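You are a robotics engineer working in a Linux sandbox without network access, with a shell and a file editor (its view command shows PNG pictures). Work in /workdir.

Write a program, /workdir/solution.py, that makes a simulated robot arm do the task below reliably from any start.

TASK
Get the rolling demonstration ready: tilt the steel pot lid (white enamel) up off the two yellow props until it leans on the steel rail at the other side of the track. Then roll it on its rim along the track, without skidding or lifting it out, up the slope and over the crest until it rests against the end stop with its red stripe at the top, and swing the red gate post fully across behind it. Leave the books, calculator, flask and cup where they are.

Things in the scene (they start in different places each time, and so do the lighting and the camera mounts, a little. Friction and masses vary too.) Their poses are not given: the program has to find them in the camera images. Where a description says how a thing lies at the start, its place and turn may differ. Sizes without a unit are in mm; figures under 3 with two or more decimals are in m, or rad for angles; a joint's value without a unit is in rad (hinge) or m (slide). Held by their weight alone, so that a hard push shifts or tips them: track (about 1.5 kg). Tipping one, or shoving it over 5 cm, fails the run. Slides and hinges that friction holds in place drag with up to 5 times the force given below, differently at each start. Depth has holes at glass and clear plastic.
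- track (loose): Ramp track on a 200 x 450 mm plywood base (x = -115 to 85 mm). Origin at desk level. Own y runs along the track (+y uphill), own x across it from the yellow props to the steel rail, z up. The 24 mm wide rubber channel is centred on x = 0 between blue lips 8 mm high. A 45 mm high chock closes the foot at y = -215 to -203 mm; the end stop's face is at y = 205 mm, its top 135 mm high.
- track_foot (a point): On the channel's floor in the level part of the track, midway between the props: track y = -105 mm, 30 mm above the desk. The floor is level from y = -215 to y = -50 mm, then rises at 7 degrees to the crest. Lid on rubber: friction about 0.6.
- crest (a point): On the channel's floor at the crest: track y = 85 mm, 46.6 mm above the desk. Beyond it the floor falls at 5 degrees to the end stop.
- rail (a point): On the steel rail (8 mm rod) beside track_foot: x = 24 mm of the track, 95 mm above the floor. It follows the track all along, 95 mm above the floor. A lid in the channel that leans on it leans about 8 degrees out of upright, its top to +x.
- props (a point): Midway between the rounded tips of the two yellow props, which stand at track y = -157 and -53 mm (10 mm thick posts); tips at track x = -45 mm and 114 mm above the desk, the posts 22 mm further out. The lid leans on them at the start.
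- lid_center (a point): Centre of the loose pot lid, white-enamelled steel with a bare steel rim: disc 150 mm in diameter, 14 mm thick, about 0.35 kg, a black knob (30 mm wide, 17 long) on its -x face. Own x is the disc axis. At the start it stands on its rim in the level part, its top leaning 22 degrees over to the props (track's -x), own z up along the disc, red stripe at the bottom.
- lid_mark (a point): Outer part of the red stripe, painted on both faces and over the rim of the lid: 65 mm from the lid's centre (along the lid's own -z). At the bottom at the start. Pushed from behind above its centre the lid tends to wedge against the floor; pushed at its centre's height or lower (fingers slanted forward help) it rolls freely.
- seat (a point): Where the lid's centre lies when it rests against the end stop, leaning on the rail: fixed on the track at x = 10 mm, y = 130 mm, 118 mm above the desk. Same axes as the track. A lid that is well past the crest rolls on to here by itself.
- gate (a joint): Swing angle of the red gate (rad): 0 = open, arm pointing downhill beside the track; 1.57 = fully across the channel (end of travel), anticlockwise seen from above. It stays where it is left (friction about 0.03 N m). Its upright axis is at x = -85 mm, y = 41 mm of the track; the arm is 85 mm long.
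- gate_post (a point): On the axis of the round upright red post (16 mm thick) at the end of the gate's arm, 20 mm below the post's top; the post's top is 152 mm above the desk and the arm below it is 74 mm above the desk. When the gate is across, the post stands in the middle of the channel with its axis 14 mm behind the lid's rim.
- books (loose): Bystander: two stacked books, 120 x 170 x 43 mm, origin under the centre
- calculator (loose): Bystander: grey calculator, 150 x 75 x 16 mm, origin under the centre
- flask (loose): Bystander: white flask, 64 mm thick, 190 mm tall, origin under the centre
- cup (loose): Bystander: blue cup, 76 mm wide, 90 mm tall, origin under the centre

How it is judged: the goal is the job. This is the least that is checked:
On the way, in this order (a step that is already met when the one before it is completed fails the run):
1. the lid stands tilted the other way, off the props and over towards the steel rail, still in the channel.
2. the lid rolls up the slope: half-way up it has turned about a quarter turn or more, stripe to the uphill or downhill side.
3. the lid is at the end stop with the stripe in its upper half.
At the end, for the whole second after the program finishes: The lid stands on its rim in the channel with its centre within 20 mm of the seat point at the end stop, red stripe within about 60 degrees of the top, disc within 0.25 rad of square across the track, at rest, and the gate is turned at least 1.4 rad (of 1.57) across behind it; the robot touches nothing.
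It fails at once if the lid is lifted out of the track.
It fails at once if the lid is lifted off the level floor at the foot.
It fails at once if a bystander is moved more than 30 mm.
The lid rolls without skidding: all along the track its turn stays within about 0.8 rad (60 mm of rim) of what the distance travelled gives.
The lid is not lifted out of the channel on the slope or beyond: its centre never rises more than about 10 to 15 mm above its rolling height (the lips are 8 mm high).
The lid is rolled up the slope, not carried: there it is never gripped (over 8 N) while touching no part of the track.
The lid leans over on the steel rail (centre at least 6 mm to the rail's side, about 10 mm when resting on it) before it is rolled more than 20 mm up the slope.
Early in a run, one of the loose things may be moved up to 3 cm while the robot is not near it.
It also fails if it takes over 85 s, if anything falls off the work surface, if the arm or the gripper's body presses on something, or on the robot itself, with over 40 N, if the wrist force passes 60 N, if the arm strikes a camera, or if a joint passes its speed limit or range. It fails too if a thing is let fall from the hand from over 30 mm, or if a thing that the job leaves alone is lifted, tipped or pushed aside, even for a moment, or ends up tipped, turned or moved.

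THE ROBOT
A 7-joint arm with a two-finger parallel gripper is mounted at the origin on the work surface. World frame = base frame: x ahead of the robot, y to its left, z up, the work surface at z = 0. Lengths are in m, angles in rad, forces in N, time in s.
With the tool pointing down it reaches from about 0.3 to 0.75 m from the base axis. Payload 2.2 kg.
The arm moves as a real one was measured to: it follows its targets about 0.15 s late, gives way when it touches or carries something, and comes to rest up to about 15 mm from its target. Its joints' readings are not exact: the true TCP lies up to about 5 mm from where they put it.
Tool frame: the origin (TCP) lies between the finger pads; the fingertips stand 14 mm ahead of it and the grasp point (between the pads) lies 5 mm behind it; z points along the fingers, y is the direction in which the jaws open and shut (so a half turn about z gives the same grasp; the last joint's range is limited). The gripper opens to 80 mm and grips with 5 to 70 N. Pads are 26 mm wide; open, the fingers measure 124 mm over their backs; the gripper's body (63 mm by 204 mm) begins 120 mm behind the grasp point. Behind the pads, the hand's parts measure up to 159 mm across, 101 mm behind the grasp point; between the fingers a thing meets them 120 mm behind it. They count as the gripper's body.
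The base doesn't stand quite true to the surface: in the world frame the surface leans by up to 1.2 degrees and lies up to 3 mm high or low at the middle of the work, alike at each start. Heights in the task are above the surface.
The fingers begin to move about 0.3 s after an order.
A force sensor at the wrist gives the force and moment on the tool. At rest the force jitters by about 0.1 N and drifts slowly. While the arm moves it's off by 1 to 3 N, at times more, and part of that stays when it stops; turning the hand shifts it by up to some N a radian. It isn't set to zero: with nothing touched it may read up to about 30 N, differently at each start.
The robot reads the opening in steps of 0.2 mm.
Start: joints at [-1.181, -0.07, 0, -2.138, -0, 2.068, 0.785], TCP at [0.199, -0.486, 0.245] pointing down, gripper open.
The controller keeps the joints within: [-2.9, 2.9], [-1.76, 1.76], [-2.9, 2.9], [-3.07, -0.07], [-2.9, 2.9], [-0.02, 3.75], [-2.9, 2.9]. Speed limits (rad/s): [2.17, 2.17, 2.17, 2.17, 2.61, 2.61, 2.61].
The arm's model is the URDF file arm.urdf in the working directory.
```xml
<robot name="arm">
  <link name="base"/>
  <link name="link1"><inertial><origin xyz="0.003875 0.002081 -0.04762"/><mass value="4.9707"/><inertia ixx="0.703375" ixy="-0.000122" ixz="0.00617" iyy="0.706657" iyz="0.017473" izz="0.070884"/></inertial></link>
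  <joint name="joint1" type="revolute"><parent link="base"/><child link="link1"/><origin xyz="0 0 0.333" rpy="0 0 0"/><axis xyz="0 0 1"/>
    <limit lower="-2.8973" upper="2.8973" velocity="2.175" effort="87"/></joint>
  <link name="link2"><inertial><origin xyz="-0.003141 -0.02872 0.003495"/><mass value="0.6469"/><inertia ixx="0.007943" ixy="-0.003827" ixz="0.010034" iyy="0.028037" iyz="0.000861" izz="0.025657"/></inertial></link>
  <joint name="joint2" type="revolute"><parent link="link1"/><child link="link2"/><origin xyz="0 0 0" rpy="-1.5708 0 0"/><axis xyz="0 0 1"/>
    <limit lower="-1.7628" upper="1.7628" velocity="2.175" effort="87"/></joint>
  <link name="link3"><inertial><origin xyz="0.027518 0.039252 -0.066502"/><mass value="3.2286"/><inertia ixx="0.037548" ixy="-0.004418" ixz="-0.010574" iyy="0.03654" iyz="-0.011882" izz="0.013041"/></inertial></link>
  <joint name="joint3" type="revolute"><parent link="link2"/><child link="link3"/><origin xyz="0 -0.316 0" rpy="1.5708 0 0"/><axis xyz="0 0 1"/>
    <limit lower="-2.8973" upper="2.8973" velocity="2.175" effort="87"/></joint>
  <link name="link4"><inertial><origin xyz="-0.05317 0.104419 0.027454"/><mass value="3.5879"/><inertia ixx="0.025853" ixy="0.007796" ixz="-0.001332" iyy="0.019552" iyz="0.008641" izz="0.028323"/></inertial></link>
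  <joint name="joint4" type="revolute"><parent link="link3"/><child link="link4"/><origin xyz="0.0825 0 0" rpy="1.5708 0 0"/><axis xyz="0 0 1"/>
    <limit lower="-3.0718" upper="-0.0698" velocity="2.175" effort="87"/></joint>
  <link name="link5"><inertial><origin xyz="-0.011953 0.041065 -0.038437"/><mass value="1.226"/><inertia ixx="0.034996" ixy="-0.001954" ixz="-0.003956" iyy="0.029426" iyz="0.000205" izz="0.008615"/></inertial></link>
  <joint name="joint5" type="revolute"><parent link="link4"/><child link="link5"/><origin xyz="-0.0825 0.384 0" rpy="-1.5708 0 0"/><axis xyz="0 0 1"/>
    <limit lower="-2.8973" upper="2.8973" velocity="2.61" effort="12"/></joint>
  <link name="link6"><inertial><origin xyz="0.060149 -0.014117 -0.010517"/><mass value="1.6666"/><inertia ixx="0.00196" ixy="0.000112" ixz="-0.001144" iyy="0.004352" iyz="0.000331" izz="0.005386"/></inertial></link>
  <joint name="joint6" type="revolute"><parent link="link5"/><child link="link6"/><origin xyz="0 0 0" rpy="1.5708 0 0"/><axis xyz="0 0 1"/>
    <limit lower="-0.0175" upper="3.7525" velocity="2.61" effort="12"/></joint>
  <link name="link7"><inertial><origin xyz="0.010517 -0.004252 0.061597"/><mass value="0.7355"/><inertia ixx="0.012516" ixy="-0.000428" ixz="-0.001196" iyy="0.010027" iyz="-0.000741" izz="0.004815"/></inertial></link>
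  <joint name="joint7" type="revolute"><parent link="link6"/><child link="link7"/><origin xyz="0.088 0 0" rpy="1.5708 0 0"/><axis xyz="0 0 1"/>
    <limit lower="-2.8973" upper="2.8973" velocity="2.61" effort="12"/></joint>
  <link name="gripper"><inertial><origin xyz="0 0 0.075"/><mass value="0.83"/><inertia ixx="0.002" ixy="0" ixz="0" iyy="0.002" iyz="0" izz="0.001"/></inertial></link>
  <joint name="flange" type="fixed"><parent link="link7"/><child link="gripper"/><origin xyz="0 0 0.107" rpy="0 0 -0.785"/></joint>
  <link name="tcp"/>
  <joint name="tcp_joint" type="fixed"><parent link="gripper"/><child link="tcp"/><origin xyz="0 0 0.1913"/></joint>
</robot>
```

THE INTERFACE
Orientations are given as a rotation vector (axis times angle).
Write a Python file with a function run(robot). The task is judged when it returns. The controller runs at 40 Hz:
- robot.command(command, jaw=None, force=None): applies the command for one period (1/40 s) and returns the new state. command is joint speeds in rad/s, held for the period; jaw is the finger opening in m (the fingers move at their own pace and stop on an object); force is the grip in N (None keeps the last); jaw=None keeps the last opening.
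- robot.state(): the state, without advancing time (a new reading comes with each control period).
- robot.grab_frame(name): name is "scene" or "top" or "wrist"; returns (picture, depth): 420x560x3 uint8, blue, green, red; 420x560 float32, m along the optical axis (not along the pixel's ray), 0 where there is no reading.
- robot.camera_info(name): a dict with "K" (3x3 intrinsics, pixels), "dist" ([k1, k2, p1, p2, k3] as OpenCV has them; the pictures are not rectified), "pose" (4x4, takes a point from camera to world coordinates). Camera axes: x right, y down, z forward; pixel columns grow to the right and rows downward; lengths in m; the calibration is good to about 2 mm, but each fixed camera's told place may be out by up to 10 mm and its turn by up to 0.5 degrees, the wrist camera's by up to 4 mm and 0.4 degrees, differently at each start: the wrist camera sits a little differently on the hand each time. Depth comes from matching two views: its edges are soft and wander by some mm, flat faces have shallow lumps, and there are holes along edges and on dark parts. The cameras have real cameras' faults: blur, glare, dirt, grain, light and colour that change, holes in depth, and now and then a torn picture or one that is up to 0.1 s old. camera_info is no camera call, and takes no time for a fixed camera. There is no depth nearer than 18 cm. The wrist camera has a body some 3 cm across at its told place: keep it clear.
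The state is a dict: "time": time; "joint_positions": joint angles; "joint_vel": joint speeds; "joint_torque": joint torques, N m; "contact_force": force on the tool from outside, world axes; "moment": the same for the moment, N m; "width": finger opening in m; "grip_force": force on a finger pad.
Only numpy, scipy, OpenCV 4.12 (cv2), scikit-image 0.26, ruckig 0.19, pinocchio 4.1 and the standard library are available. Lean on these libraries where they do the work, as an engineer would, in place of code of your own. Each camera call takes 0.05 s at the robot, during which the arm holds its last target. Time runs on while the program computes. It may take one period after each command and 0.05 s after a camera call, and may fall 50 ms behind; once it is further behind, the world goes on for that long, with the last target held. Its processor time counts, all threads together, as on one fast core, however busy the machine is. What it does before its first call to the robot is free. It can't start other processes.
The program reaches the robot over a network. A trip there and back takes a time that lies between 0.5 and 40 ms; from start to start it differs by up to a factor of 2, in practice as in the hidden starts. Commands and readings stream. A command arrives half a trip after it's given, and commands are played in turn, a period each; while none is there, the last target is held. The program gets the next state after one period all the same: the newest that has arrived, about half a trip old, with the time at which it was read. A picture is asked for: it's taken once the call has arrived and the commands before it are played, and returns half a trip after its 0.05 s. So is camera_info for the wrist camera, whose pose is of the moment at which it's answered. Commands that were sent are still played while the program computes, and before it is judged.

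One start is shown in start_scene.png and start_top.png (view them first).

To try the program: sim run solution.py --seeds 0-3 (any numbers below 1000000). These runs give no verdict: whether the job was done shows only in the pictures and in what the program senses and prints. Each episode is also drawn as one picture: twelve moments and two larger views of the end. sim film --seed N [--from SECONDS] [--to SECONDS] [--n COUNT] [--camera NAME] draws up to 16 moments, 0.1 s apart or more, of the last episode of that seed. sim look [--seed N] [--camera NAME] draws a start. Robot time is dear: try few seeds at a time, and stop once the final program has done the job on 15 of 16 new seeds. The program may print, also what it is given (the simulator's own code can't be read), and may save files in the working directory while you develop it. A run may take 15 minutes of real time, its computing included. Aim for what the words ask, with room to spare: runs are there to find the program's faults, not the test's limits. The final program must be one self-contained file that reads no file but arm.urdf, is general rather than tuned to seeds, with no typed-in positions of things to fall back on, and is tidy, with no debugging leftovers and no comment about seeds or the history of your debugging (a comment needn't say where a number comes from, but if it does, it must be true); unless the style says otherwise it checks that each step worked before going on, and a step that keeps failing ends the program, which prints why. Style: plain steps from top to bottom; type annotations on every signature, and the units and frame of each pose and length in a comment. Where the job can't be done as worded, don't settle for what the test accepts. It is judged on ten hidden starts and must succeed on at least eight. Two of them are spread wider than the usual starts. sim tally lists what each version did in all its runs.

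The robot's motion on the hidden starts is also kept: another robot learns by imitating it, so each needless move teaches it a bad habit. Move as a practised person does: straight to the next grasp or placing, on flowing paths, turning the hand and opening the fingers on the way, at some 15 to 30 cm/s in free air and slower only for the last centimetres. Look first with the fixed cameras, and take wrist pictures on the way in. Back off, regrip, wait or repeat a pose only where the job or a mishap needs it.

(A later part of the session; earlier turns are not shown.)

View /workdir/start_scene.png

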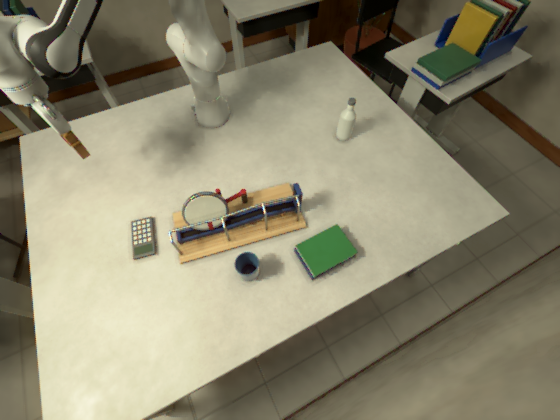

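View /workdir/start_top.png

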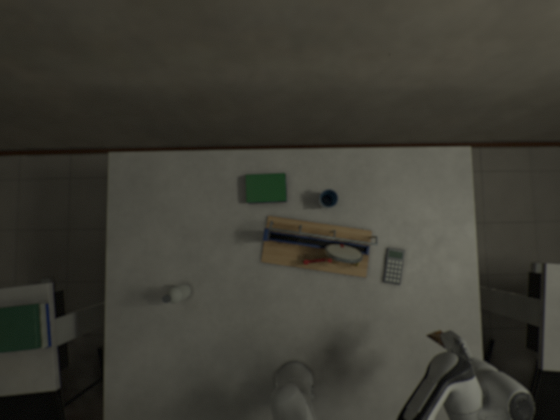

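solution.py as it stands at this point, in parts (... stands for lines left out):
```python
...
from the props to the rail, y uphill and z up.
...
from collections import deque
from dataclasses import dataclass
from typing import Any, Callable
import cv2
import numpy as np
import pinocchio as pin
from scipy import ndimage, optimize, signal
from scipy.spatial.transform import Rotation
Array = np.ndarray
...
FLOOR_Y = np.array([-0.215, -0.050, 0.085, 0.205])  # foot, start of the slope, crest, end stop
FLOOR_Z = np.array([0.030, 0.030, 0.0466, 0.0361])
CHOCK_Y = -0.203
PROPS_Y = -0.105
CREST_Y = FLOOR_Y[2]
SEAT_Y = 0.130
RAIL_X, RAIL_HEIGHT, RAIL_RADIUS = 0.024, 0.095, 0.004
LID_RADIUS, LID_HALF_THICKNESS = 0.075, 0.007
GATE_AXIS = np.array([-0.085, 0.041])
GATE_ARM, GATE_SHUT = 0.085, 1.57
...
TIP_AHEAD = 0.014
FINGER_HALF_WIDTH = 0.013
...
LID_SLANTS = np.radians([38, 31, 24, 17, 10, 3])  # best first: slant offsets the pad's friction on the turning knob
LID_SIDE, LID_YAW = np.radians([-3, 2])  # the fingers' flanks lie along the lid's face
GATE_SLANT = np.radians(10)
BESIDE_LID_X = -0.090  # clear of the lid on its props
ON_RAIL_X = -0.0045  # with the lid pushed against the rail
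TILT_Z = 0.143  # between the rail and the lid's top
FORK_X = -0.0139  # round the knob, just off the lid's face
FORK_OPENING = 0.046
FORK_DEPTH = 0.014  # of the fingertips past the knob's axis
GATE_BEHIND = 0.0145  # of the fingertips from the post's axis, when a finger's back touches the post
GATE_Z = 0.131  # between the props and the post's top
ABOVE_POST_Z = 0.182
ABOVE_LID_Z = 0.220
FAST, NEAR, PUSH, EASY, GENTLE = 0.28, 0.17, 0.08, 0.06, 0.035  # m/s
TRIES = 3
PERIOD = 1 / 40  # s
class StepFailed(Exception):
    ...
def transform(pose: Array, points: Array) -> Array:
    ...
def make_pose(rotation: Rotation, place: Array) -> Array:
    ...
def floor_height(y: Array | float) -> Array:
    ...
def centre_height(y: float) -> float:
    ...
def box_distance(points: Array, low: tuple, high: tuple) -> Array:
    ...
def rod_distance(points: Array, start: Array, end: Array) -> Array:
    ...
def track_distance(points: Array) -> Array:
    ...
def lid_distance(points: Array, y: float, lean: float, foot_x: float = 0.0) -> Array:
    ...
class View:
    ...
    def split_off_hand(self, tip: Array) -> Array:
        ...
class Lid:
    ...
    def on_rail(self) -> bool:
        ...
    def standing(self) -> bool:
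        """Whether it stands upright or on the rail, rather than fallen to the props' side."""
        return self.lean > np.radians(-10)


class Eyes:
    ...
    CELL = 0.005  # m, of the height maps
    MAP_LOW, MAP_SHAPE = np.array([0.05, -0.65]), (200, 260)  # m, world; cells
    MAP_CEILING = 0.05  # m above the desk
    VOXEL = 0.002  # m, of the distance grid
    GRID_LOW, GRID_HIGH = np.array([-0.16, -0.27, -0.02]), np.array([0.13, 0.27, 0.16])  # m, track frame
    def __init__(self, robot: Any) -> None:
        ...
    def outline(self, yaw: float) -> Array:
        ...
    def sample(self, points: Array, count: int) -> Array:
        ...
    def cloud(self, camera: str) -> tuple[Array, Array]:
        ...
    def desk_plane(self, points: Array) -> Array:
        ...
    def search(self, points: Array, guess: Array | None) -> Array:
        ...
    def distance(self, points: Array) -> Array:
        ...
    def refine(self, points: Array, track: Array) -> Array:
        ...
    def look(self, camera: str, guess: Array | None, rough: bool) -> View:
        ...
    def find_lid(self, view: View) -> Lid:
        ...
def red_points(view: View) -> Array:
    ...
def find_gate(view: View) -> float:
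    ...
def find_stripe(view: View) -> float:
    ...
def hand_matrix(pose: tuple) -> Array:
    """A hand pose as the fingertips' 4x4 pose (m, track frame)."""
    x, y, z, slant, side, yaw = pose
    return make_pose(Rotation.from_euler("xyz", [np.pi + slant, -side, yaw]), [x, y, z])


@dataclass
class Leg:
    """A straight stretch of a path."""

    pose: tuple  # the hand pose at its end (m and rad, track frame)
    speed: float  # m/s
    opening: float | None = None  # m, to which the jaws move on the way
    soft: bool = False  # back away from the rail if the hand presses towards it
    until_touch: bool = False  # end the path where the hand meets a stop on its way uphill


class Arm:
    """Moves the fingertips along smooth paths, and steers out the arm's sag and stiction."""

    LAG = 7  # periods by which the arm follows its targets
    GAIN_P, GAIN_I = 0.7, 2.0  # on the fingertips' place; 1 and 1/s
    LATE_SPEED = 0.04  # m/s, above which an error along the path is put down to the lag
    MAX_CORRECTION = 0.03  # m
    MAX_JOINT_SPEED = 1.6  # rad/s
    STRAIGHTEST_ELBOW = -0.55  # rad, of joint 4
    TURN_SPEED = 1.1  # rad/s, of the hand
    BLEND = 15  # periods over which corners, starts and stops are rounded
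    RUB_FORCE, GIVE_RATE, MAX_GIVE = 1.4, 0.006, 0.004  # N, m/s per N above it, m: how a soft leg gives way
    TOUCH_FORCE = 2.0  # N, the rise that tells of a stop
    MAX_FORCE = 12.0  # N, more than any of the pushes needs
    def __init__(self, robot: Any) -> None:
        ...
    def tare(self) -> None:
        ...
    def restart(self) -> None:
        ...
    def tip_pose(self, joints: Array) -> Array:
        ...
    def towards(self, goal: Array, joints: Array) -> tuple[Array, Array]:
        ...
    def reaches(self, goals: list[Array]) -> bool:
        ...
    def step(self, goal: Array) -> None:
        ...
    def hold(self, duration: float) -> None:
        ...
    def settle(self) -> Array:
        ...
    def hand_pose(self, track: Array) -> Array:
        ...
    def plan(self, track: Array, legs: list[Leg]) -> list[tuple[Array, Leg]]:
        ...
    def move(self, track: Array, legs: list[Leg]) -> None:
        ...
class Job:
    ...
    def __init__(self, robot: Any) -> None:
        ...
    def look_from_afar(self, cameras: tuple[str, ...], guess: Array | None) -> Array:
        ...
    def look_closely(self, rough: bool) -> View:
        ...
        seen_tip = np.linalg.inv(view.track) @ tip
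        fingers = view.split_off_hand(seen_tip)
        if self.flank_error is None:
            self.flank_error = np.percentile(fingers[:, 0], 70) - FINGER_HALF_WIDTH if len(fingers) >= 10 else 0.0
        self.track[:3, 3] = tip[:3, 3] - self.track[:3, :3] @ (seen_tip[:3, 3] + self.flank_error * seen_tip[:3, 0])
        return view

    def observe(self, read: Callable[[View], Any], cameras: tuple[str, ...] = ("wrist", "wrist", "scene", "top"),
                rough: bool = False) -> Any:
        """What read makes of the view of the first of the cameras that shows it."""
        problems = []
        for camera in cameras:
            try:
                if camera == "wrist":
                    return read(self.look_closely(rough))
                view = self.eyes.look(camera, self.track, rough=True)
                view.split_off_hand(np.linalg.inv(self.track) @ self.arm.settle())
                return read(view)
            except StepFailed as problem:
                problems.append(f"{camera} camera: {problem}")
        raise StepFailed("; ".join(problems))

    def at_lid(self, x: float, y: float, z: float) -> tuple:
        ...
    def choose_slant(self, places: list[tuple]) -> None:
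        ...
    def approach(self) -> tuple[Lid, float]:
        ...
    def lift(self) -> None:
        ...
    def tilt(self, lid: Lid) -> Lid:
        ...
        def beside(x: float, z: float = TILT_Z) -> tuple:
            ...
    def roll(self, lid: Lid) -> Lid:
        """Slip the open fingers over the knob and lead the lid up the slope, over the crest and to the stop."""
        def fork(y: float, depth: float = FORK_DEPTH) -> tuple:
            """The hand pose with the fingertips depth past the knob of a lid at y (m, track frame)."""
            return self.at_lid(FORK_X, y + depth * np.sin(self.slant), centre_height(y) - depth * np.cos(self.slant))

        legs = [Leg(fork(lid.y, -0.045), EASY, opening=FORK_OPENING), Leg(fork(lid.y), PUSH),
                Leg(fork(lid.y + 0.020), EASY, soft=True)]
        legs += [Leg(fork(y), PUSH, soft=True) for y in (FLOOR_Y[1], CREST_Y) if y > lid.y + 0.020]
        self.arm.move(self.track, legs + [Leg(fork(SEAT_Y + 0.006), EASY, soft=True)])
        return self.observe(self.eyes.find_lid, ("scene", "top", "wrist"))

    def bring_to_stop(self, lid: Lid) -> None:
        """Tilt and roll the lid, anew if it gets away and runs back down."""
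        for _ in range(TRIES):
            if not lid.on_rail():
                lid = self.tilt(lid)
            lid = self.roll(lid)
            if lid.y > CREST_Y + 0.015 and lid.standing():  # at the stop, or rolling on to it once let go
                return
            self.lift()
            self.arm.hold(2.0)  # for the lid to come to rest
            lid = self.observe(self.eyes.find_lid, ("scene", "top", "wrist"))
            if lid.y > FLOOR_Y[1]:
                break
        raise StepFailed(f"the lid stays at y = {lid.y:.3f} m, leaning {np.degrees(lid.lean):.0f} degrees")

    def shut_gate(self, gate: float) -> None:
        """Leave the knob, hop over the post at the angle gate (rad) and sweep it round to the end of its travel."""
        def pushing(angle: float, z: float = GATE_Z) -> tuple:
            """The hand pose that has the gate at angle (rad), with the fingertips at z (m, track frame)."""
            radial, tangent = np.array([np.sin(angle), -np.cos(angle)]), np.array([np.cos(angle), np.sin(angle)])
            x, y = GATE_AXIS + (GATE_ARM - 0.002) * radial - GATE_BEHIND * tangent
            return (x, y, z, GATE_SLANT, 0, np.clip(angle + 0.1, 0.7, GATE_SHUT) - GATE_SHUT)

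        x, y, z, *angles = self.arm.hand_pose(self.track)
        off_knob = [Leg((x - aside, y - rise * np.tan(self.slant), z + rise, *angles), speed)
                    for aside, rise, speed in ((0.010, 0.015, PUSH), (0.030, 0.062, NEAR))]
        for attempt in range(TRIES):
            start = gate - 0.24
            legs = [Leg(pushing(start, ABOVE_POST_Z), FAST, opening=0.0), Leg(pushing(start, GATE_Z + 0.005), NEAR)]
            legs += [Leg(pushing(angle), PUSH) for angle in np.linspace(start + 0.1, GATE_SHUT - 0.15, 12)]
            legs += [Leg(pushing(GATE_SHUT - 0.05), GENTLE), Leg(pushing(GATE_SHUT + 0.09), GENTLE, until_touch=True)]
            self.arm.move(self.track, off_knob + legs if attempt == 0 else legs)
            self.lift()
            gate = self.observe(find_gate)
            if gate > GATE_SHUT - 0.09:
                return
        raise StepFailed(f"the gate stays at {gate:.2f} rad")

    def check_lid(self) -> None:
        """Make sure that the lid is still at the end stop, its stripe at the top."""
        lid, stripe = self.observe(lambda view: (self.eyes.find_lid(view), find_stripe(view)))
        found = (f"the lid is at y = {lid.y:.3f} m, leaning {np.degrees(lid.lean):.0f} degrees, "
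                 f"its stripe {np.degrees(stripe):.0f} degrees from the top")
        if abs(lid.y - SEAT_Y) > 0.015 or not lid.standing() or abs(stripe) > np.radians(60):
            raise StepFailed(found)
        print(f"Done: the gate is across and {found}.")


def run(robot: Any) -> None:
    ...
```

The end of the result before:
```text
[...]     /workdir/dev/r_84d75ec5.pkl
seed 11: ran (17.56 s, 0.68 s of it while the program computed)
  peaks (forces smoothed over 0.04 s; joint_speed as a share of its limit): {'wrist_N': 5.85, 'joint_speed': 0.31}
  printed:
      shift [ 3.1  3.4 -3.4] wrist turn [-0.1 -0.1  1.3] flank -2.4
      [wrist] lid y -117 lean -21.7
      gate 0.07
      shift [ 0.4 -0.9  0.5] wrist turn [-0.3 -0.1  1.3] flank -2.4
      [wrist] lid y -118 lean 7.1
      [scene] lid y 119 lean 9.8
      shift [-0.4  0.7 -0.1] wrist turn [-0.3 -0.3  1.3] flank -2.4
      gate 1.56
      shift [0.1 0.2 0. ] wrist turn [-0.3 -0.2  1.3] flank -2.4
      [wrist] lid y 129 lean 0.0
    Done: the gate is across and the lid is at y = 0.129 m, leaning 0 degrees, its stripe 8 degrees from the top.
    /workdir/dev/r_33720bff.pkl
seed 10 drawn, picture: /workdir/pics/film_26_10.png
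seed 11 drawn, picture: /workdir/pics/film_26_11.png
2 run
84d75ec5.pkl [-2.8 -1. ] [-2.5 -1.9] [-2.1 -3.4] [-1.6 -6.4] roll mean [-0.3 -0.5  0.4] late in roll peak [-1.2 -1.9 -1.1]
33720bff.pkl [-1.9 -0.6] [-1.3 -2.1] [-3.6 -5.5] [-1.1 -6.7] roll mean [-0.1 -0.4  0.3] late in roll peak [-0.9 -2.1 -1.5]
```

```bash
cd /workdir; python - <<'E'
s=open('solution.py').read()
def rep(a,b):
    global s
    assert a in s,a
    s=s.replace(a,b)
rep("MAX_JOINT_SPEED = 1.6","MAX_JOINT_SPEED = 1.75")
rep("TURN_SPEED = 1.1","TURN_SPEED = 1.0")
rep('''        return self.lean > np.radians(-10)
''','''        return self.lean > -0.25

    def over_crest(self) -> bool:
        """Whether it stands at the end stop, or will roll on to it by itself."""
        return self.standing() and self.y > CREST_Y + 0.015
''')
rep(s[s.index("            lid = self.roll(lid)\n"):s.index("            if lid.y > FLOOR_Y[1]")],'''            if self.roll(lid).over_crest():
                return
            self.lift()
            self.arm.hold(2.0)  # for the lid to come to rest
            lid = self.observe(self.eyes.find_lid, FROM_AFAR)
            if lid.over_crest():
                return
''')
rep('("scene", "top", "wrist")','FROM_AFAR')
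rep('''cameras: tuple[str, ...] = ("wrist", "wrist", "scene", "top"),
                rough: bool = False)''','''cameras: tuple[str, ...] = FROM_NEAR, rough: bool = False)''')
rep("TRIES = 3\n",'''FROM_NEAR = ("wrist", "wrist", "scene", "top")  # cameras, in the order in which they are tried
FROM_AFAR = ("scene", "wrist", "top")
TRIES = 3
''')
rep("def shut_gate(self, gate: float) -> None:","def shut_gate(self, gate: float) -> float:")
rep('''sweep it round to the end of its travel."""''','''sweep it home; returns its new angle."""''')
rep("GATE_SHUT - 0.09:\n                return\n","GATE_SHUT - 0.09:\n                return gate\n")
rep(s[s.index("    def check_lid"):],'''    def check_lid(self) -> str:
        """Make sure that the lid is still at the end stop, its stripe at the top; returns what was seen."""
        lid, stripe = self.observe(lambda view: (self.eyes.find_lid(view), find_stripe(view)))
        seen = (f"the lid is at y = {lid.y:.3f} m and leans {np.degrees(lid.lean):.0f} degrees, "
                f"its stripe {np.degrees(stripe):.0f} degrees from the top")
        if abs(lid.y - SEAT_Y) > 0.015 or not lid.standing() or abs(stripe) > np.radians(60):
            raise StepFailed(seen)
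        return seen


def run(robot: Any) -> None:
    """Do the job, or print why it cannot be done."""
    job = Job(robot)
    try:
        lid, gate = job.approach()
        job.bring_to_stop(lid)
        gate = job.shut_gate(gate)
        print(f"Done: the gate is at {gate:.2f} rad; {job.check_lid()}.")
    except StepFailed as problem:
        print(f"Stopped: {problem}.")
''')
open('solution.py','w').write(s)
E
cat solution.py; awk 'length>120{print FILENAME": "FNR}' solution.py
```

```text
"""Tilt the pot lid onto the rail, roll it to the end stop and close the gate behind it.

Nothing is gripped. The shut fingers push the lid over and the gate round. For the rolling they
straddle the lid's knob loosely, as a fork does an axle, so the lid can neither topple nor run away.

Lengths are in m, angles in rad, forces in N.
Frames: "world" is the robot's base; "track" has its origin on the desk under the track, x across
from the props to the rail, y uphill and z up.
A "hand pose" is (x, y, z, slant, side, yaw) in the track frame: the place of the fingertips, their
slant towards +y and towards +x out of straight down, and then their turn about the vertical.
"""
from collections import deque
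from dataclasses import dataclass
from typing import Any, Callable

import cv2
import numpy as np
import pinocchio as pin
from scipy import ndimage, optimize, signal
from scipy.spatial.transform import Rotation

Array = np.ndarray

# The track, the lid and the gate (m and rad, track frame).
FLOOR_Y = np.array([-0.215, -0.050, 0.085, 0.205])  # foot, start of the slope, crest, end stop
FLOOR_Z = np.array([0.030, 0.030, 0.0466, 0.0361])
CHOCK_Y = -0.203
PROPS_Y = -0.105
CREST_Y = FLOOR_Y[2]
SEAT_Y = 0.130
RAIL_X, RAIL_HEIGHT, RAIL_RADIUS = 0.024, 0.095, 0.004
LID_RADIUS, LID_HALF_THICKNESS = 0.075, 0.007
GATE_AXIS = np.array([-0.085, 0.041])
GATE_ARM, GATE_SHUT = 0.085, 1.57

# The hand (m, tool frame).
TIP_AHEAD = 0.014
FINGER_HALF_WIDTH = 0.013

# The pushes (m and rad, track frame).
LID_SLANTS = np.radians([38, 31, 24, 17, 10, 3])  # best first: slant offsets the pad's friction on the turning knob
LID_SIDE, LID_YAW = np.radians([-3, 2])  # the fingers' flanks lie along the lid's face
GATE_SLANT = np.radians(10)
BESIDE_LID_X = -0.090  # clear of the lid on its props
ON_RAIL_X = -0.0045  # with the lid pushed against the rail
TILT_Z = 0.143  # between the rail and the lid's top
FORK_X = -0.0139  # round the knob, just off the lid's face
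FORK_OPENING = 0.046
FORK_DEPTH = 0.014  # of the fingertips past the knob's axis
GATE_BEHIND = 0.0145  # of the fingertips from the post's axis, when a finger's back touches the post
GATE_Z = 0.131  # between the props and the post's top
ABOVE_POST_Z = 0.182
ABOVE_LID_Z = 0.220
FAST, NEAR, PUSH, EASY, GENTLE = 0.28, 0.17, 0.08, 0.06, 0.035  # m/s

FROM_NEAR = ("wrist", "wrist", "scene", "top")  # cameras, in the order in which they are tried
FROM_AFAR = ("scene", "wrist", "top")
TRIES = 3
PERIOD = 1 / 40  # s


class StepFailed(Exception):
    """A step of the job cannot be done; the message says why."""


def transform(pose: Array, points: Array) -> Array:
    """Apply a 4x4 pose to N x 3 points (m)."""
    return points @ pose[:3, :3].T + pose[:3, 3]


def make_pose(rotation: Rotation, place: Array) -> Array:
    """4x4 pose from a rotation and a place (m)."""
    return pin.SE3(rotation.as_matrix(), np.asarray(place, float)).homogeneous


# ---------------------------------------------------------------- shapes


def floor_height(y: Array | float) -> Array:
    """Height of the channel's floor at y (m, track frame)."""
    return np.interp(y, FLOOR_Y, FLOOR_Z)


def centre_height(y: float) -> float:
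    """Height of the centre of the upright lid at y (m, track frame)."""
    return float(floor_height(y)) + LID_RADIUS


def box_distance(points: Array, low: tuple, high: tuple) -> Array:
    """Signed distance (m) from points to the box with corners low and high."""
    excess = np.maximum(np.array(low) - points, points - np.array(high))
    return np.linalg.norm(np.maximum(excess, 0), axis=-1) + np.minimum(excess.max(-1), 0)


def rod_distance(points: Array, start: Array, end: Array) -> Array:
    """Signed distance (m) from points to a steel rod between start and end."""
    along = np.clip((points - start) @ (end - start) / np.sum((end - start) ** 2), 0, 1)
    return np.linalg.norm(points - start - along[..., None] * (end - start), axis=-1) - RAIL_RADIUS


def track_distance(points: Array) -> Array:
    """Signed distance from points to the desk and the track's fixed parts (m, track frame)."""
    over_floor = points.copy()
    over_floor[..., 2] -= floor_height(points[..., 1])
    parts = [
        points[..., 2],
        box_distance(points, (-0.115, -0.225, -0.1), (0.085, 0.225, 0.012)),  # base
        box_distance(points, (-0.020, -0.215, 0), (0.020, CHOCK_Y, 0.045)),  # chock
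        box_distance(points, (-0.024, 0.205, 0), (0.024, 0.221, 0.135)),  # end stop
        box_distance(over_floor, (-0.020, -0.215, -0.1), (0.020, 0.205, 0)),  # ramp
        box_distance(over_floor, (-0.020, -0.215, -0.1), (-0.012, 0.205, 0.008)),  # lips
        box_distance(over_floor, (0.012, -0.215, -0.1), (0.020, 0.205, 0.008)),
    ]
    knots = [np.array([RAIL_X, y, floor_height(y) + RAIL_HEIGHT]) for y in (*FLOOR_Y[:3], 0.199)]
    parts += [rod_distance(points, a, b) for a, b in zip(knots, knots[1:])]
    for knot in knots:  # the rail's brackets
        elbow = knot + (0.031, 0, -0.012)
        parts += [rod_distance(points, knot, elbow), rod_distance(points, elbow, elbow * (1, 1, 0))]
    return np.min(parts, axis=0)


def lid_distance(points: Array, y: float, lean: float, foot_x: float = 0.0) -> Array:
    """Signed distance from points to a lid that stands at (foot_x, y) and leans to +x (m, rad, track frame)."""
    across, up = points[:, 0] - foot_x, points[:, 2] - floor_height(y)
    axial = np.abs(across * np.cos(lean) - up * np.sin(lean)) - LID_HALF_THICKNESS
    radial = np.hypot(points[:, 1] - y, across * np.sin(lean) + up * np.cos(lean) - LID_RADIUS) - LID_RADIUS
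    return np.maximum(axial, radial)


# ---------------------------------------------------------------- seeing


@dataclass
class View:
    """What one camera sees of the track."""

    track: Array  # 4x4, track frame to world (m), as this camera has it
    points: Array  # N x 3 (m, track frame)
    colours: Array  # N x 3, blue, green, red

    def split_off_hand(self, tip: Array) -> Array:
        """Drop the points on the hand at pose tip (4x4, track frame, m) and return them (m, fingertips' frame)."""
        local = transform(np.linalg.inv(tip), self.points)
        x, y, z = local.T
        on_hand = (np.abs(x) < 0.019 - np.minimum(z + 0.08, 0)) & (np.abs(y) < 0.036 - 0.8 * z) & (z < 0.005)
        self.points, self.colours = self.points[~on_hand], self.colours[~on_hand]
        return local[on_hand]


@dataclass
class Lid:
    """Where the lid stands."""

    y: float  # of its centre (m, track frame)
    lean: float  # out of upright, positive towards the rail (rad)

    def on_rail(self) -> bool:
        """Whether it leans over to the rail, where it rests at about 8 degrees."""
        return self.lean > np.radians(5)

    def standing(self) -> bool:
        """Whether it stands upright or on the rail, rather than fallen to the props' side."""
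        return self.lean > -0.25

    def over_crest(self) -> bool:
        """Whether it stands at the end stop, or will roll on to it by itself."""
        return self.standing() and self.y > CREST_Y + 0.015


class Eyes:
    """Finds the track in depth pictures: by its outline from above, then by a fit to its shape."""

    CELL = 0.005  # m, of the height maps
    MAP_LOW, MAP_SHAPE = np.array([0.05, -0.65]), (200, 260)  # m, world; cells
    MAP_CEILING = 0.05  # m above the desk
    VOXEL = 0.002  # m, of the distance grid
    GRID_LOW, GRID_HIGH = np.array([-0.16, -0.27, -0.02]), np.array([0.13, 0.27, 0.16])  # m, track frame

    def __init__(self, robot: Any) -> None:
        self.robot = robot
        self.random = np.random.default_rng(0)
        axes = [np.arange(low, high, self.VOXEL) for low, high in zip(self.GRID_LOW, self.GRID_HIGH)]
        self.distances = np.array([track_distance(np.stack(np.meshgrid([x], *axes[1:], indexing="ij"), -1)[0])
                                   for x in axes[0]])
        self.yaws = np.radians(np.arange(-180, 180, 3))
        self.outlines = [self.outline(yaw) for yaw in self.yaws]

    def outline(self, yaw: float) -> Array:
        """Height map (m) of the track turned by yaw (rad, world), its origin in the middle."""
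        u, v = np.mgrid[-52:53, -52:53] * self.CELL
        x, y = u * np.cos(yaw) + v * np.sin(yaw), v * np.cos(yaw) - u * np.sin(yaw)
        height = 0.012 * ((x > -0.115) & (x < 0.085) & (np.abs(y) < 0.225))
        height = np.where((np.abs(x) < 0.022) & (np.abs(y) < 0.22), floor_height(y) + 0.004, height)
        height[np.hypot((x + 0.028) / 0.035, (y + 0.105) / LID_RADIUS) < 1] = self.MAP_CEILING  # lid
        return height.astype(np.float32)

    def sample(self, points: Array, count: int) -> Array:
        """At most count of the points, drawn at random."""
        return points[self.random.choice(len(points), min(count, len(points)), replace=False)]

    def cloud(self, camera: str) -> tuple[Array, Array]:
        """Points near the desk (m, world) and their colours, from a new picture."""
        picture, depth = self.robot.grab_frame(camera)
        info = self.robot.camera_info(camera)
        stride = 2 if camera == "wrist" else 1
        rows, columns = np.array(np.nonzero(depth[::stride, ::stride] > 0)) * stride
        if len(rows) < 1000:
            raise StepFailed(f"the {camera} camera gives no depth")
        pixels = np.c_[columns, rows].astype(np.float32)[:, None]
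        rays = cv2.undistortPoints(pixels, info["K"], info["dist"])[:, 0]
        points = transform(info["pose"], np.c_[rays, np.ones(len(rays))] * depth[rows, columns, None])
        cells = (points[:, :2] - self.MAP_LOW) / self.CELL
        keep = np.all((cells >= 0) & (cells < self.MAP_SHAPE), axis=1) & (points[:, 2] > -0.04) & (points[:, 2] < 0.3)
        return points[keep], picture[rows[keep], columns[keep]]

    def desk_plane(self, points: Array) -> Array:
        """(a, b, c) of the desk z = a x + b y + c (m, world), by RANSAC."""
        low = self.sample(points[points[:, 2] < 0.04], 1500)
        if len(low) < 300:
            raise StepFailed("the desk is not in view")
        rows = np.c_[low[:, :2], np.ones(len(low))]
        triples = self.random.integers(len(low), size=(120, 3))
        planes = (np.linalg.pinv(rows[triples]) @ low[triples, 2:])[..., 0]
        errors = low[:, 2] - planes @ rows.T
        scores = (np.abs(errors) < 0.003).sum(1) - 2 * (errors < -0.006).sum(1)  # nothing lies under the desk
        on_desk = np.abs(errors[scores.argmax()]) < 0.005
        return np.linalg.lstsq(rows[on_desk], low[on_desk, 2], rcond=None)[0]

    def search(self, points: Array, guess: Array | None) -> Array:
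        """Rough track pose (4x4, world, m), turned about as the guess is if there is one."""
        a, b, c = self.desk_plane(points)
        heights = np.clip(points[:, 2] - points[:, :2] @ (a, b) - c, 0, self.MAP_CEILING)
        cells = np.ravel_multi_index(((points[:, :2] - self.MAP_LOW) / self.CELL).astype(int).T, self.MAP_SHAPE, "clip")
        count, total = (np.bincount(cells, weights, np.prod(self.MAP_SHAPE)).reshape(self.MAP_SHAPE)
                        for weights in (None, heights))
        seen, height = (count > 0).astype(np.float32), (total / np.maximum(count, 1)).astype(np.float32)
        best = (-np.inf, 0.0, (0, 0))
        for yaw, outline in zip(self.yaws, self.outlines):
            if guess is not None and guess[:2, 0] @ (np.cos(yaw), np.sin(yaw)) < np.cos(0.2):
                continue
            # How much better than a bare desk the outline explains the cells that were seen.
            gain = (2 * cv2.matchTemplate(height, outline, cv2.TM_CCORR)
                    - cv2.matchTemplate(seen, outline ** 2, cv2.TM_CCORR))
            best = max(best, (gain.max(), yaw, np.unravel_index(gain.argmax(), gain.shape)))
        x, y = self.MAP_LOW + (np.array(best[2]) + len(self.outlines[0]) / 2) * self.CELL
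        return make_pose(Rotation.from_rotvec([b, -a, 0]) * Rotation.from_euler("z", best[1]), [x, y, a * x + b * y + c])

    def distance(self, points: Array) -> Array:
        """track_distance (m, track frame), read from the grid."""
        return ndimage.map_coordinates(self.distances, ((points - self.GRID_LOW) / self.VOXEL).T, order=1, mode="nearest")

    def refine(self, points: Array, track: Array) -> Array:
        """Track pose (4x4, world, m) that fits the points (m, world) best, starting from track."""
        for scale in (0.005, 0.002):
            local = transform(np.linalg.inv(track), points)
            local = local[np.all((local > self.GRID_LOW) & (local < self.GRID_HIGH), axis=1)]
            local = local[self.distance(local) < 4 * scale]
            raised = local[:, 2] > 0.02
            if raised.sum() < 200:
                raise StepFailed("the track is not in view")
            local = np.vstack([self.sample(local[raised], 1500), self.sample(local[~raised], 1000)])
            fit = optimize.least_squares(lambda twist: self.distance(transform(pin.exp6(twist).homogeneous, local)),
                                         np.zeros(6), loss="cauchy", f_scale=scale, x_scale=[1, 1, 1, 6, 6, 6],
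                                         ftol=1e-4, max_nfev=15)
            track = track @ pin.exp6(-fit.x).homogeneous
        ramp = (np.abs(local[:, 0]) < 0.03) & (local[:, 2] > 0.02) & (np.abs(fit.fun) < 0.004)
        if ramp.sum() < 150 or np.ptp(local[ramp, 1]) < 0.15:
            raise StepFailed("what the camera sees does not fit the track")
        return track

    def look(self, camera: str, guess: Array | None, rough: bool) -> View:
        """Find the track in a new picture; guess is its pose so far (4x4, world, m), some cm out if rough."""
        points, colours = self.cloud(camera)
        track = self.refine(points, self.search(points, guess) if rough else guess)
        return View(track, transform(np.linalg.inv(track), points), colours)

    def find_lid(self, view: View) -> Lid:
        """Fit the lid to the points over the channel that are not part of the track."""
        points = view.points[box_distance(view.points, (-0.07, CHOCK_Y, 0.05), (0.04, 0.205, 0.205)) < 0]
        points = self.sample(points[self.distance(points) > 0.005], 500)
        if len(points) < 80:
            raise StepFailed("the lid is not in view")
        stances = [(np.radians(lean), 0.002) for lean in range(-28, 13, 3)] + [(0.0, 0.007)]  # lean, foot_x
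        places = [(y, *stance) for y in np.arange(-0.13, 0.14, 0.02) for stance in stances]
        start = max(places, key=lambda place: np.sum(np.abs(lid_distance(points, *place)) < 0.004))
        fit = optimize.least_squares(lambda place: lid_distance(points, *place), start, loss="cauchy",
                                     bounds=([-0.2, -1, -0.012], [0.2, 1, 0.012]), f_scale=0.003,
                                     x_scale=[1, 10, 1], ftol=1e-4, max_nfev=20)
        if np.sum(np.abs(fit.fun) < 0.005) < 60:
            raise StepFailed("the lid is not to be seen in the channel")
        return Lid(float(fit.x[0]), float(fit.x[1]))
< truncated lines 292-391 >
..."
        now = self.tip_pose(joints)
        jacobian = pin.computeFrameJacobian(self.model, self.data, joints, self.tip, pin.LOCAL_WORLD_ALIGNED)
        inverse = jacobian.T @ np.linalg.inv(jacobian @ jacobian.T + 1e-3 * np.eye(6))
        change = inverse @ np.r_[goal[:3, 3] - now[:3, 3], pin.log3(goal[:3, :3] @ now[:3, :3].T)]
        change -= 0.03 * joints[2] * (np.eye(7) - inverse @ jacobian)[2]  # keeps the elbow up
        joints = np.clip(joints + change / max(1.0, np.abs(change).max() / 0.1), self.lowest, self.highest)
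        joints[3] = min(joints[3], self.STRAIGHTEST_ELBOW)
        return joints, inverse

    def reaches(self, goals: list[Array]) -> bool:
        """Whether the fingertips reach the poses (4x4, world, m) one after the other with the elbow still bent."""
        joints = self.planned
        for goal in goals:
            for _ in range(25):
                joints, _ = self.towards(goal, joints)
            if np.abs(self.tip_pose(joints) - goal).max() > 0.003 or joints[3] > self.STRAIGHTEST_ELBOW - 0.22:
                return False
        return True

    def step(self, goal: Array) -> None:
        """Send one period's command towards the fingertip pose goal (4x4, world, m)."""
        for _ in range(2):
            self.planned, inverse = self.towards(goal, self.planned)
        error = self.trail[0] - self.tip_pose(self.state["joint_positions"])[:3, 3]
        velocity = (self.trail[1] - self.trail[0]) / PERIOD
        error -= velocity * (error @ velocity) / (velocity @ velocity + self.LATE_SPEED ** 2)  # being late is no fault
        self.trail.append(goal[:3, 3])
        self.error += 0.5 * (error - self.error)
        self.integral = np.clip(self.integral + self.GAIN_I * PERIOD * self.error, -self.MAX_CORRECTION, self.MAX_CORRECTION)
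        self.strain *= 0.85
        wanted = np.clip(self.planned + self.strain + inverse[:, :3] @ (self.integral + self.GAIN_P * self.error),
                         self.lowest, self.highest)
        speeds = (wanted - self.target) / PERIOD
        speeds /= max(1.0, np.abs(speeds).max() / self.MAX_JOINT_SPEED)
        self.target = self.target + speeds * PERIOD
        self.state = self.robot.command(speeds, jaw=self.opening, force=10.0)

    def hold(self, duration: float) -> None:
        """Keep still for duration (s)."""
        for _ in range(round(duration / PERIOD)):
            self.state = self.robot.command(np.zeros(7), jaw=self.opening)

    def settle(self) -> Array:
        """Hold until the arm is still enough for a picture; returns the fingertips' pose (4x4, world, m)."""
        for _ in range(12):
            if np.abs(self.state["joint_vel"]).max() < 0.015:
                break
            self.hold(PERIOD)
        return self.tip_pose(self.state["joint_positions"])

    def hand_pose(self, track: Array) -> Array:
        """The hand pose on the path now; track is the track's pose (4x4, world, m)."""
        pose = np.linalg.inv(track) @ self.tip_pose(self.planned)
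        slant, side, yaw = Rotation.from_matrix(pose[:3, :3] * (1, -1, -1)).as_euler("xyz")
        return np.r_[pose[:3, 3], slant, -side, yaw]

    def plan(self, track: Array, legs: list[Leg]) -> list[tuple[Array, Leg]]:
        """For each period, the hand pose on the rounded path through the legs, and its leg; track as in hand_pose."""
        poses = np.array([self.hand_pose(track)] + [leg.pose for leg in legs])
        changes = np.diff(poses, axis=0)
        durations = np.maximum(np.linalg.norm(changes[:, :3], axis=1) / [leg.speed for leg in legs],
                               np.linalg.norm(changes[:, 3:], axis=1) / self.TURN_SPEED)
        times = np.r_[0, np.cumsum(durations)]
        ticks = np.arange(-self.BLEND, times[-1] / PERIOD + self.BLEND + self.LAG // 2) * PERIOD
        window = signal.windows.hann(self.BLEND + 2)[1:-1]
        path = np.array([np.convolve(np.interp(ticks, times, values), window / window.sum(), "valid")
                         for values in poses.T]).T
        indices = np.searchsorted(times[1:-1], ticks[self.BLEND // 2:])
        return [(pose, legs[index]) for pose, index in zip(path, indices)]

    def move(self, track: Array, legs: list[Leg]) -> None:
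        """Flow through the legs and stop, sooner if something blocks the way; track as in hand_pose."""
        recent = deque([np.array(self.state["contact_force"])], 10)  # N, world
        limit = max(self.MAX_FORCE, np.linalg.norm(recent[0] - self.unloaded) + 5)  # N; a jammed hand may get free
        give = 0.0  # m along the track's -x
        for (x, *rest), leg in self.plan(track, legs):
            force = np.array(self.state["contact_force"])
            if np.linalg.norm(force - self.unloaded) > limit:
                print("The hand met more force than a push needs, and stopped.")
                return self.restart()
            if not leg.until_touch:
                recent.append(force)
            elif (np.mean(recent, axis=0) - force) @ track[:3, 1] > self.TOUCH_FORCE:
                return self.restart()
            if leg.soft:
                rub = (self.unloaded - force) @ track[:3, 0] - self.RUB_FORCE
                give = min(give + self.GIVE_RATE * PERIOD * max(rub, 0), self.MAX_GIVE)
            if leg.opening is not None:
                self.opening = leg.opening
            self.step(track @ hand_matrix((x - give, *rest)))


# ---------------------------------------------------------------- the job


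class Job:
    """The steps of the job, and what is known of the track between them."""

    def __init__(self, robot: Any) -> None:
        self.eyes = Eyes(robot)
        self.arm = Arm(robot)
        self.track = np.eye(4)  # track frame to world (m), as the arm steers by it
        self.slant = LID_SLANTS[0]  # rad, of the hand at the lid
        self.flank_error: float | None = None  # m along the tool's x, of the fingers as the wrist camera sees them

    def look_from_afar(self, cameras: tuple[str, ...], guess: Array | None) -> Array:
        """The track's pose (4x4, world, m) from the first of the fixed cameras that finds it."""
        for camera in cameras * TRIES:
            try:
                return self.eyes.look(camera, guess, rough=True).track
            except StepFailed as problem:
                print(f"{camera} camera: {problem}")
        raise StepFailed("the track cannot be found")

    def look_closely(self, rough: bool) -> View:
        """Take a wrist picture and shift the track so that the fingertips stand in it where that shows them."""
        tip = self.arm.settle()
        view = self.eyes.look("wrist", self.track, rough)
        seen_tip = np.linalg.inv(view.track) @ tip
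        fingers = view.split_off_hand(seen_tip)
        if self.flank_error is None:
            self.flank_error = np.percentile(fingers[:, 0], 70) - FINGER_HALF_WIDTH if len(fingers) >= 10 else 0.0
        self.track[:3, 3] = tip[:3, 3] - self.track[:3, :3] @ (seen_tip[:3, 3] + self.flank_error * seen_tip[:3, 0])
        return view

    def observe(self, read: Callable[[View], Any], cameras: tuple[str, ...] = FROM_NEAR, rough: bool = False) -> Any:
        """What read makes of the view of the first of the cameras that shows it."""
        problems = []
        for camera in cameras:
            try:
                if camera == "wrist":
                    return read(self.look_closely(rough))
                view = self.eyes.look(camera, self.track, rough=True)
                view.split_off_hand(np.linalg.inv(self.track) @ self.arm.settle())
                return read(view)
            except StepFailed as problem:
                problems.append(f"{camera} camera: {problem}")
        raise StepFailed("; ".join(problems))

    def at_lid(self, x: float, y: float, z: float) -> tuple:
        """The hand pose for work on the lid, with the fingertips at x, y, z (m, track frame)."""
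        return (x, y, z, self.slant, LID_SIDE, LID_YAW)

    def choose_slant(self, places: list[tuple]) -> None:
        """Slant the hand as far as the arm's reach allows at all the places (m, track frame)."""
        for self.slant in LID_SLANTS:
            if self.arm.reaches([self.track @ hand_matrix(self.at_lid(*place)) for place in places]):
                return

    def approach(self) -> tuple[Lid, float]:
        """Find the track, go over its props and take a close look; returns the lid and the gate's angle (rad)."""
        self.track = first = self.look_from_afar(("top", "scene"), None)
        lookout = (BESIDE_LID_X + 0.005, PROPS_Y - 0.010, ABOVE_LID_Z)
        self.choose_slant([lookout, (ON_RAIL_X, PROPS_Y - 0.040, TILT_Z)])
        self.arm.move(self.track, [Leg(self.at_lid(*lookout), FAST, opening=0.0)])
        # The track may have been moved meanwhile. Its turn comes from the fixed cameras, because
        # the wrist camera's includes the errors of the joints' readings.
        self.track = self.look_from_afar(("scene", "top"), first)
        turn = pin.log3(self.track[:3, :3].T @ first[:3, :3])
        if np.linalg.norm(turn) < np.radians(1.5):
            self.track[:3, :3] = self.track[:3, :3] @ pin.exp3(turn / 2)
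        lid, gate = self.observe(lambda view: (self.eyes.find_lid(view), find_gate(view)), rough=True)
        if self.flank_error is None:
            raise StepFailed("the wrist camera does not find the track")
        self.arm.tare()
        return lid, gate

    def lift(self) -> None:
        """Draw the fingers back from what they pushed and up out of the track."""
        x, y, z, slant, side, yaw = self.arm.hand_pose(self.track)
        self.arm.move(self.track, [Leg((x - 0.006, y - 0.016, z + 0.010, slant, side, yaw), PUSH),
                                   Leg((x - 0.020, y - 0.030, ABOVE_LID_Z, slant, 0, yaw), NEAR)])

    def tilt(self, lid: Lid) -> Lid:
        """Push the lid's top over from the props' side until it leans on the rail."""
        def beside(x: float, z: float = TILT_Z) -> tuple:
            """The hand pose at x and z (m, track frame), abreast of the lid's centre."""
            return self.at_lid(x, lid.y, z)

        for attempt in range(TRIES):
            legs = []
            if attempt == 0 or not lid.standing():  # the fingers are not at the lid's face yet
                if attempt > 0:
                    self.lift()
                legs += [Leg(beside(BESIDE_LID_X, ABOVE_LID_Z - 0.02), NEAR, opening=0.0),
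                         Leg(beside(BESIDE_LID_X, TILT_Z + 0.008), NEAR),
                         Leg(beside(BESIDE_LID_X + 0.015), PUSH), Leg(beside(ON_RAIL_X - 0.012), PUSH)]
            self.arm.move(self.track, legs + [Leg(beside(ON_RAIL_X + 0.003 * attempt), GENTLE, soft=True)])
            lid = self.observe(self.eyes.find_lid)
            if lid.on_rail():
                return lid
        raise StepFailed(f"the lid does not lean on the rail ({np.degrees(lid.lean):.0f} degrees)")

    def roll(self, lid: Lid) -> Lid:
        """Slip the open fingers over the knob and lead the lid up the slope, over the crest and to the stop."""
        def fork(y: float, depth: float = FORK_DEPTH) -> tuple:
            """The hand pose with the fingertips depth past the knob of a lid at y (m, track frame)."""
            return self.at_lid(FORK_X, y + depth * np.sin(self.slant), centre_height(y) - depth * np.cos(self.slant))

        legs = [Leg(fork(lid.y, -0.045), EASY, opening=FORK_OPENING), Leg(fork(lid.y), PUSH),
                Leg(fork(lid.y + 0.020), EASY, soft=True)]
        legs += [Leg(fork(y), PUSH, soft=True) for y in (FLOOR_Y[1], CREST_Y) if y > lid.y + 0.020]
        self.arm.move(self.track, legs + [Leg(fork(SEAT_Y + 0.006), EASY, soft=True)])
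        return self.observe(self.eyes.find_lid, FROM_AFAR)

    def bring_to_stop(self, lid: Lid) -> None:
        """Tilt and roll the lid, anew if it gets away and runs back down."""
        for _ in range(TRIES):
            if not lid.on_rail():
                lid = self.tilt(lid)
            if self.roll(lid).over_crest():
                return
            self.lift()
            self.arm.hold(2.0)  # for the lid to come to rest
            lid = self.observe(self.eyes.find_lid, FROM_AFAR)
            if lid.over_crest():
                return
            if lid.y > FLOOR_Y[1]:
                break
        raise StepFailed(f"the lid stays at y = {lid.y:.3f} m, leaning {np.degrees(lid.lean):.0f} degrees")

    def shut_gate(self, gate: float) -> float:
        """Leave the knob, hop over the post at the angle gate (rad) and sweep it home; returns its new angle."""
        def pushing(angle: float, z: float = GATE_Z) -> tuple:
            """The hand pose that has the gate at angle (rad), with the fingertips at z (m, track frame)."""
            radial, tangent = np.array([np.sin(angle), -np.cos(angle)]), np.array([np.cos(angle), np.sin(angle)])
            x, y = GATE_AXIS + (GATE_ARM - 0.002) * radial - GATE_BEHIND * tangent
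            return (x, y, z, GATE_SLANT, 0, np.clip(angle + 0.1, 0.7, GATE_SHUT) - GATE_SHUT)

        x, y, z, *angles = self.arm.hand_pose(self.track)
        off_knob = [Leg((x - aside, y - rise * np.tan(self.slant), z + rise, *angles), speed)
                    for aside, rise, speed in ((0.010, 0.015, PUSH), (0.030, 0.062, NEAR))]
        for attempt in range(TRIES):
            start = gate - 0.24
            legs = [Leg(pushing(start, ABOVE_POST_Z), FAST, opening=0.0), Leg(pushing(start, GATE_Z + 0.005), NEAR)]
            legs += [Leg(pushing(angle), PUSH) for angle in np.linspace(start + 0.1, GATE_SHUT - 0.15, 12)]
            legs += [Leg(pushing(GATE_SHUT - 0.05), GENTLE), Leg(pushing(GATE_SHUT + 0.09), GENTLE, until_touch=True)]
            self.arm.move(self.track, off_knob + legs if attempt == 0 else legs)
            self.lift()
            gate = self.observe(find_gate)
            if gate > GATE_SHUT - 0.09:
                return gate
        raise StepFailed(f"the gate stays at {gate:.2f} rad")

    def check_lid(self) -> str:
        """Make sure that the lid is still at the end stop, its stripe at the top; returns what was seen."""
        lid, stripe = self.observe(lambda view: (self.eyes.find_lid(view), find_stripe(view)))
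        seen = (f"the lid is at y = {lid.y:.3f} m and leans {np.degrees(lid.lean):.0f} degrees, "
                f"its stripe {np.degrees(stripe):.0f} degrees from the top")
        if abs(lid.y - SEAT_Y) > 0.015 or not lid.standing() or abs(stripe) > np.radians(60):
            raise StepFailed(seen)
        return seen


def run(robot: Any) -> None:
    """Do the job, or print why it cannot be done."""
    job = Job(robot)
    try:
        lid, gate = job.approach()
        job.bring_to_stop(lid)
        gate = job.shut_gate(gate)
        print(f"Done: the gate is at {gate:.2f} rad; {job.check_lid()}.")
    except StepFailed as problem:
        print(f"Stopped: {problem}.")
solution.py: 246
solution.py: 250
solution.py: 420
```

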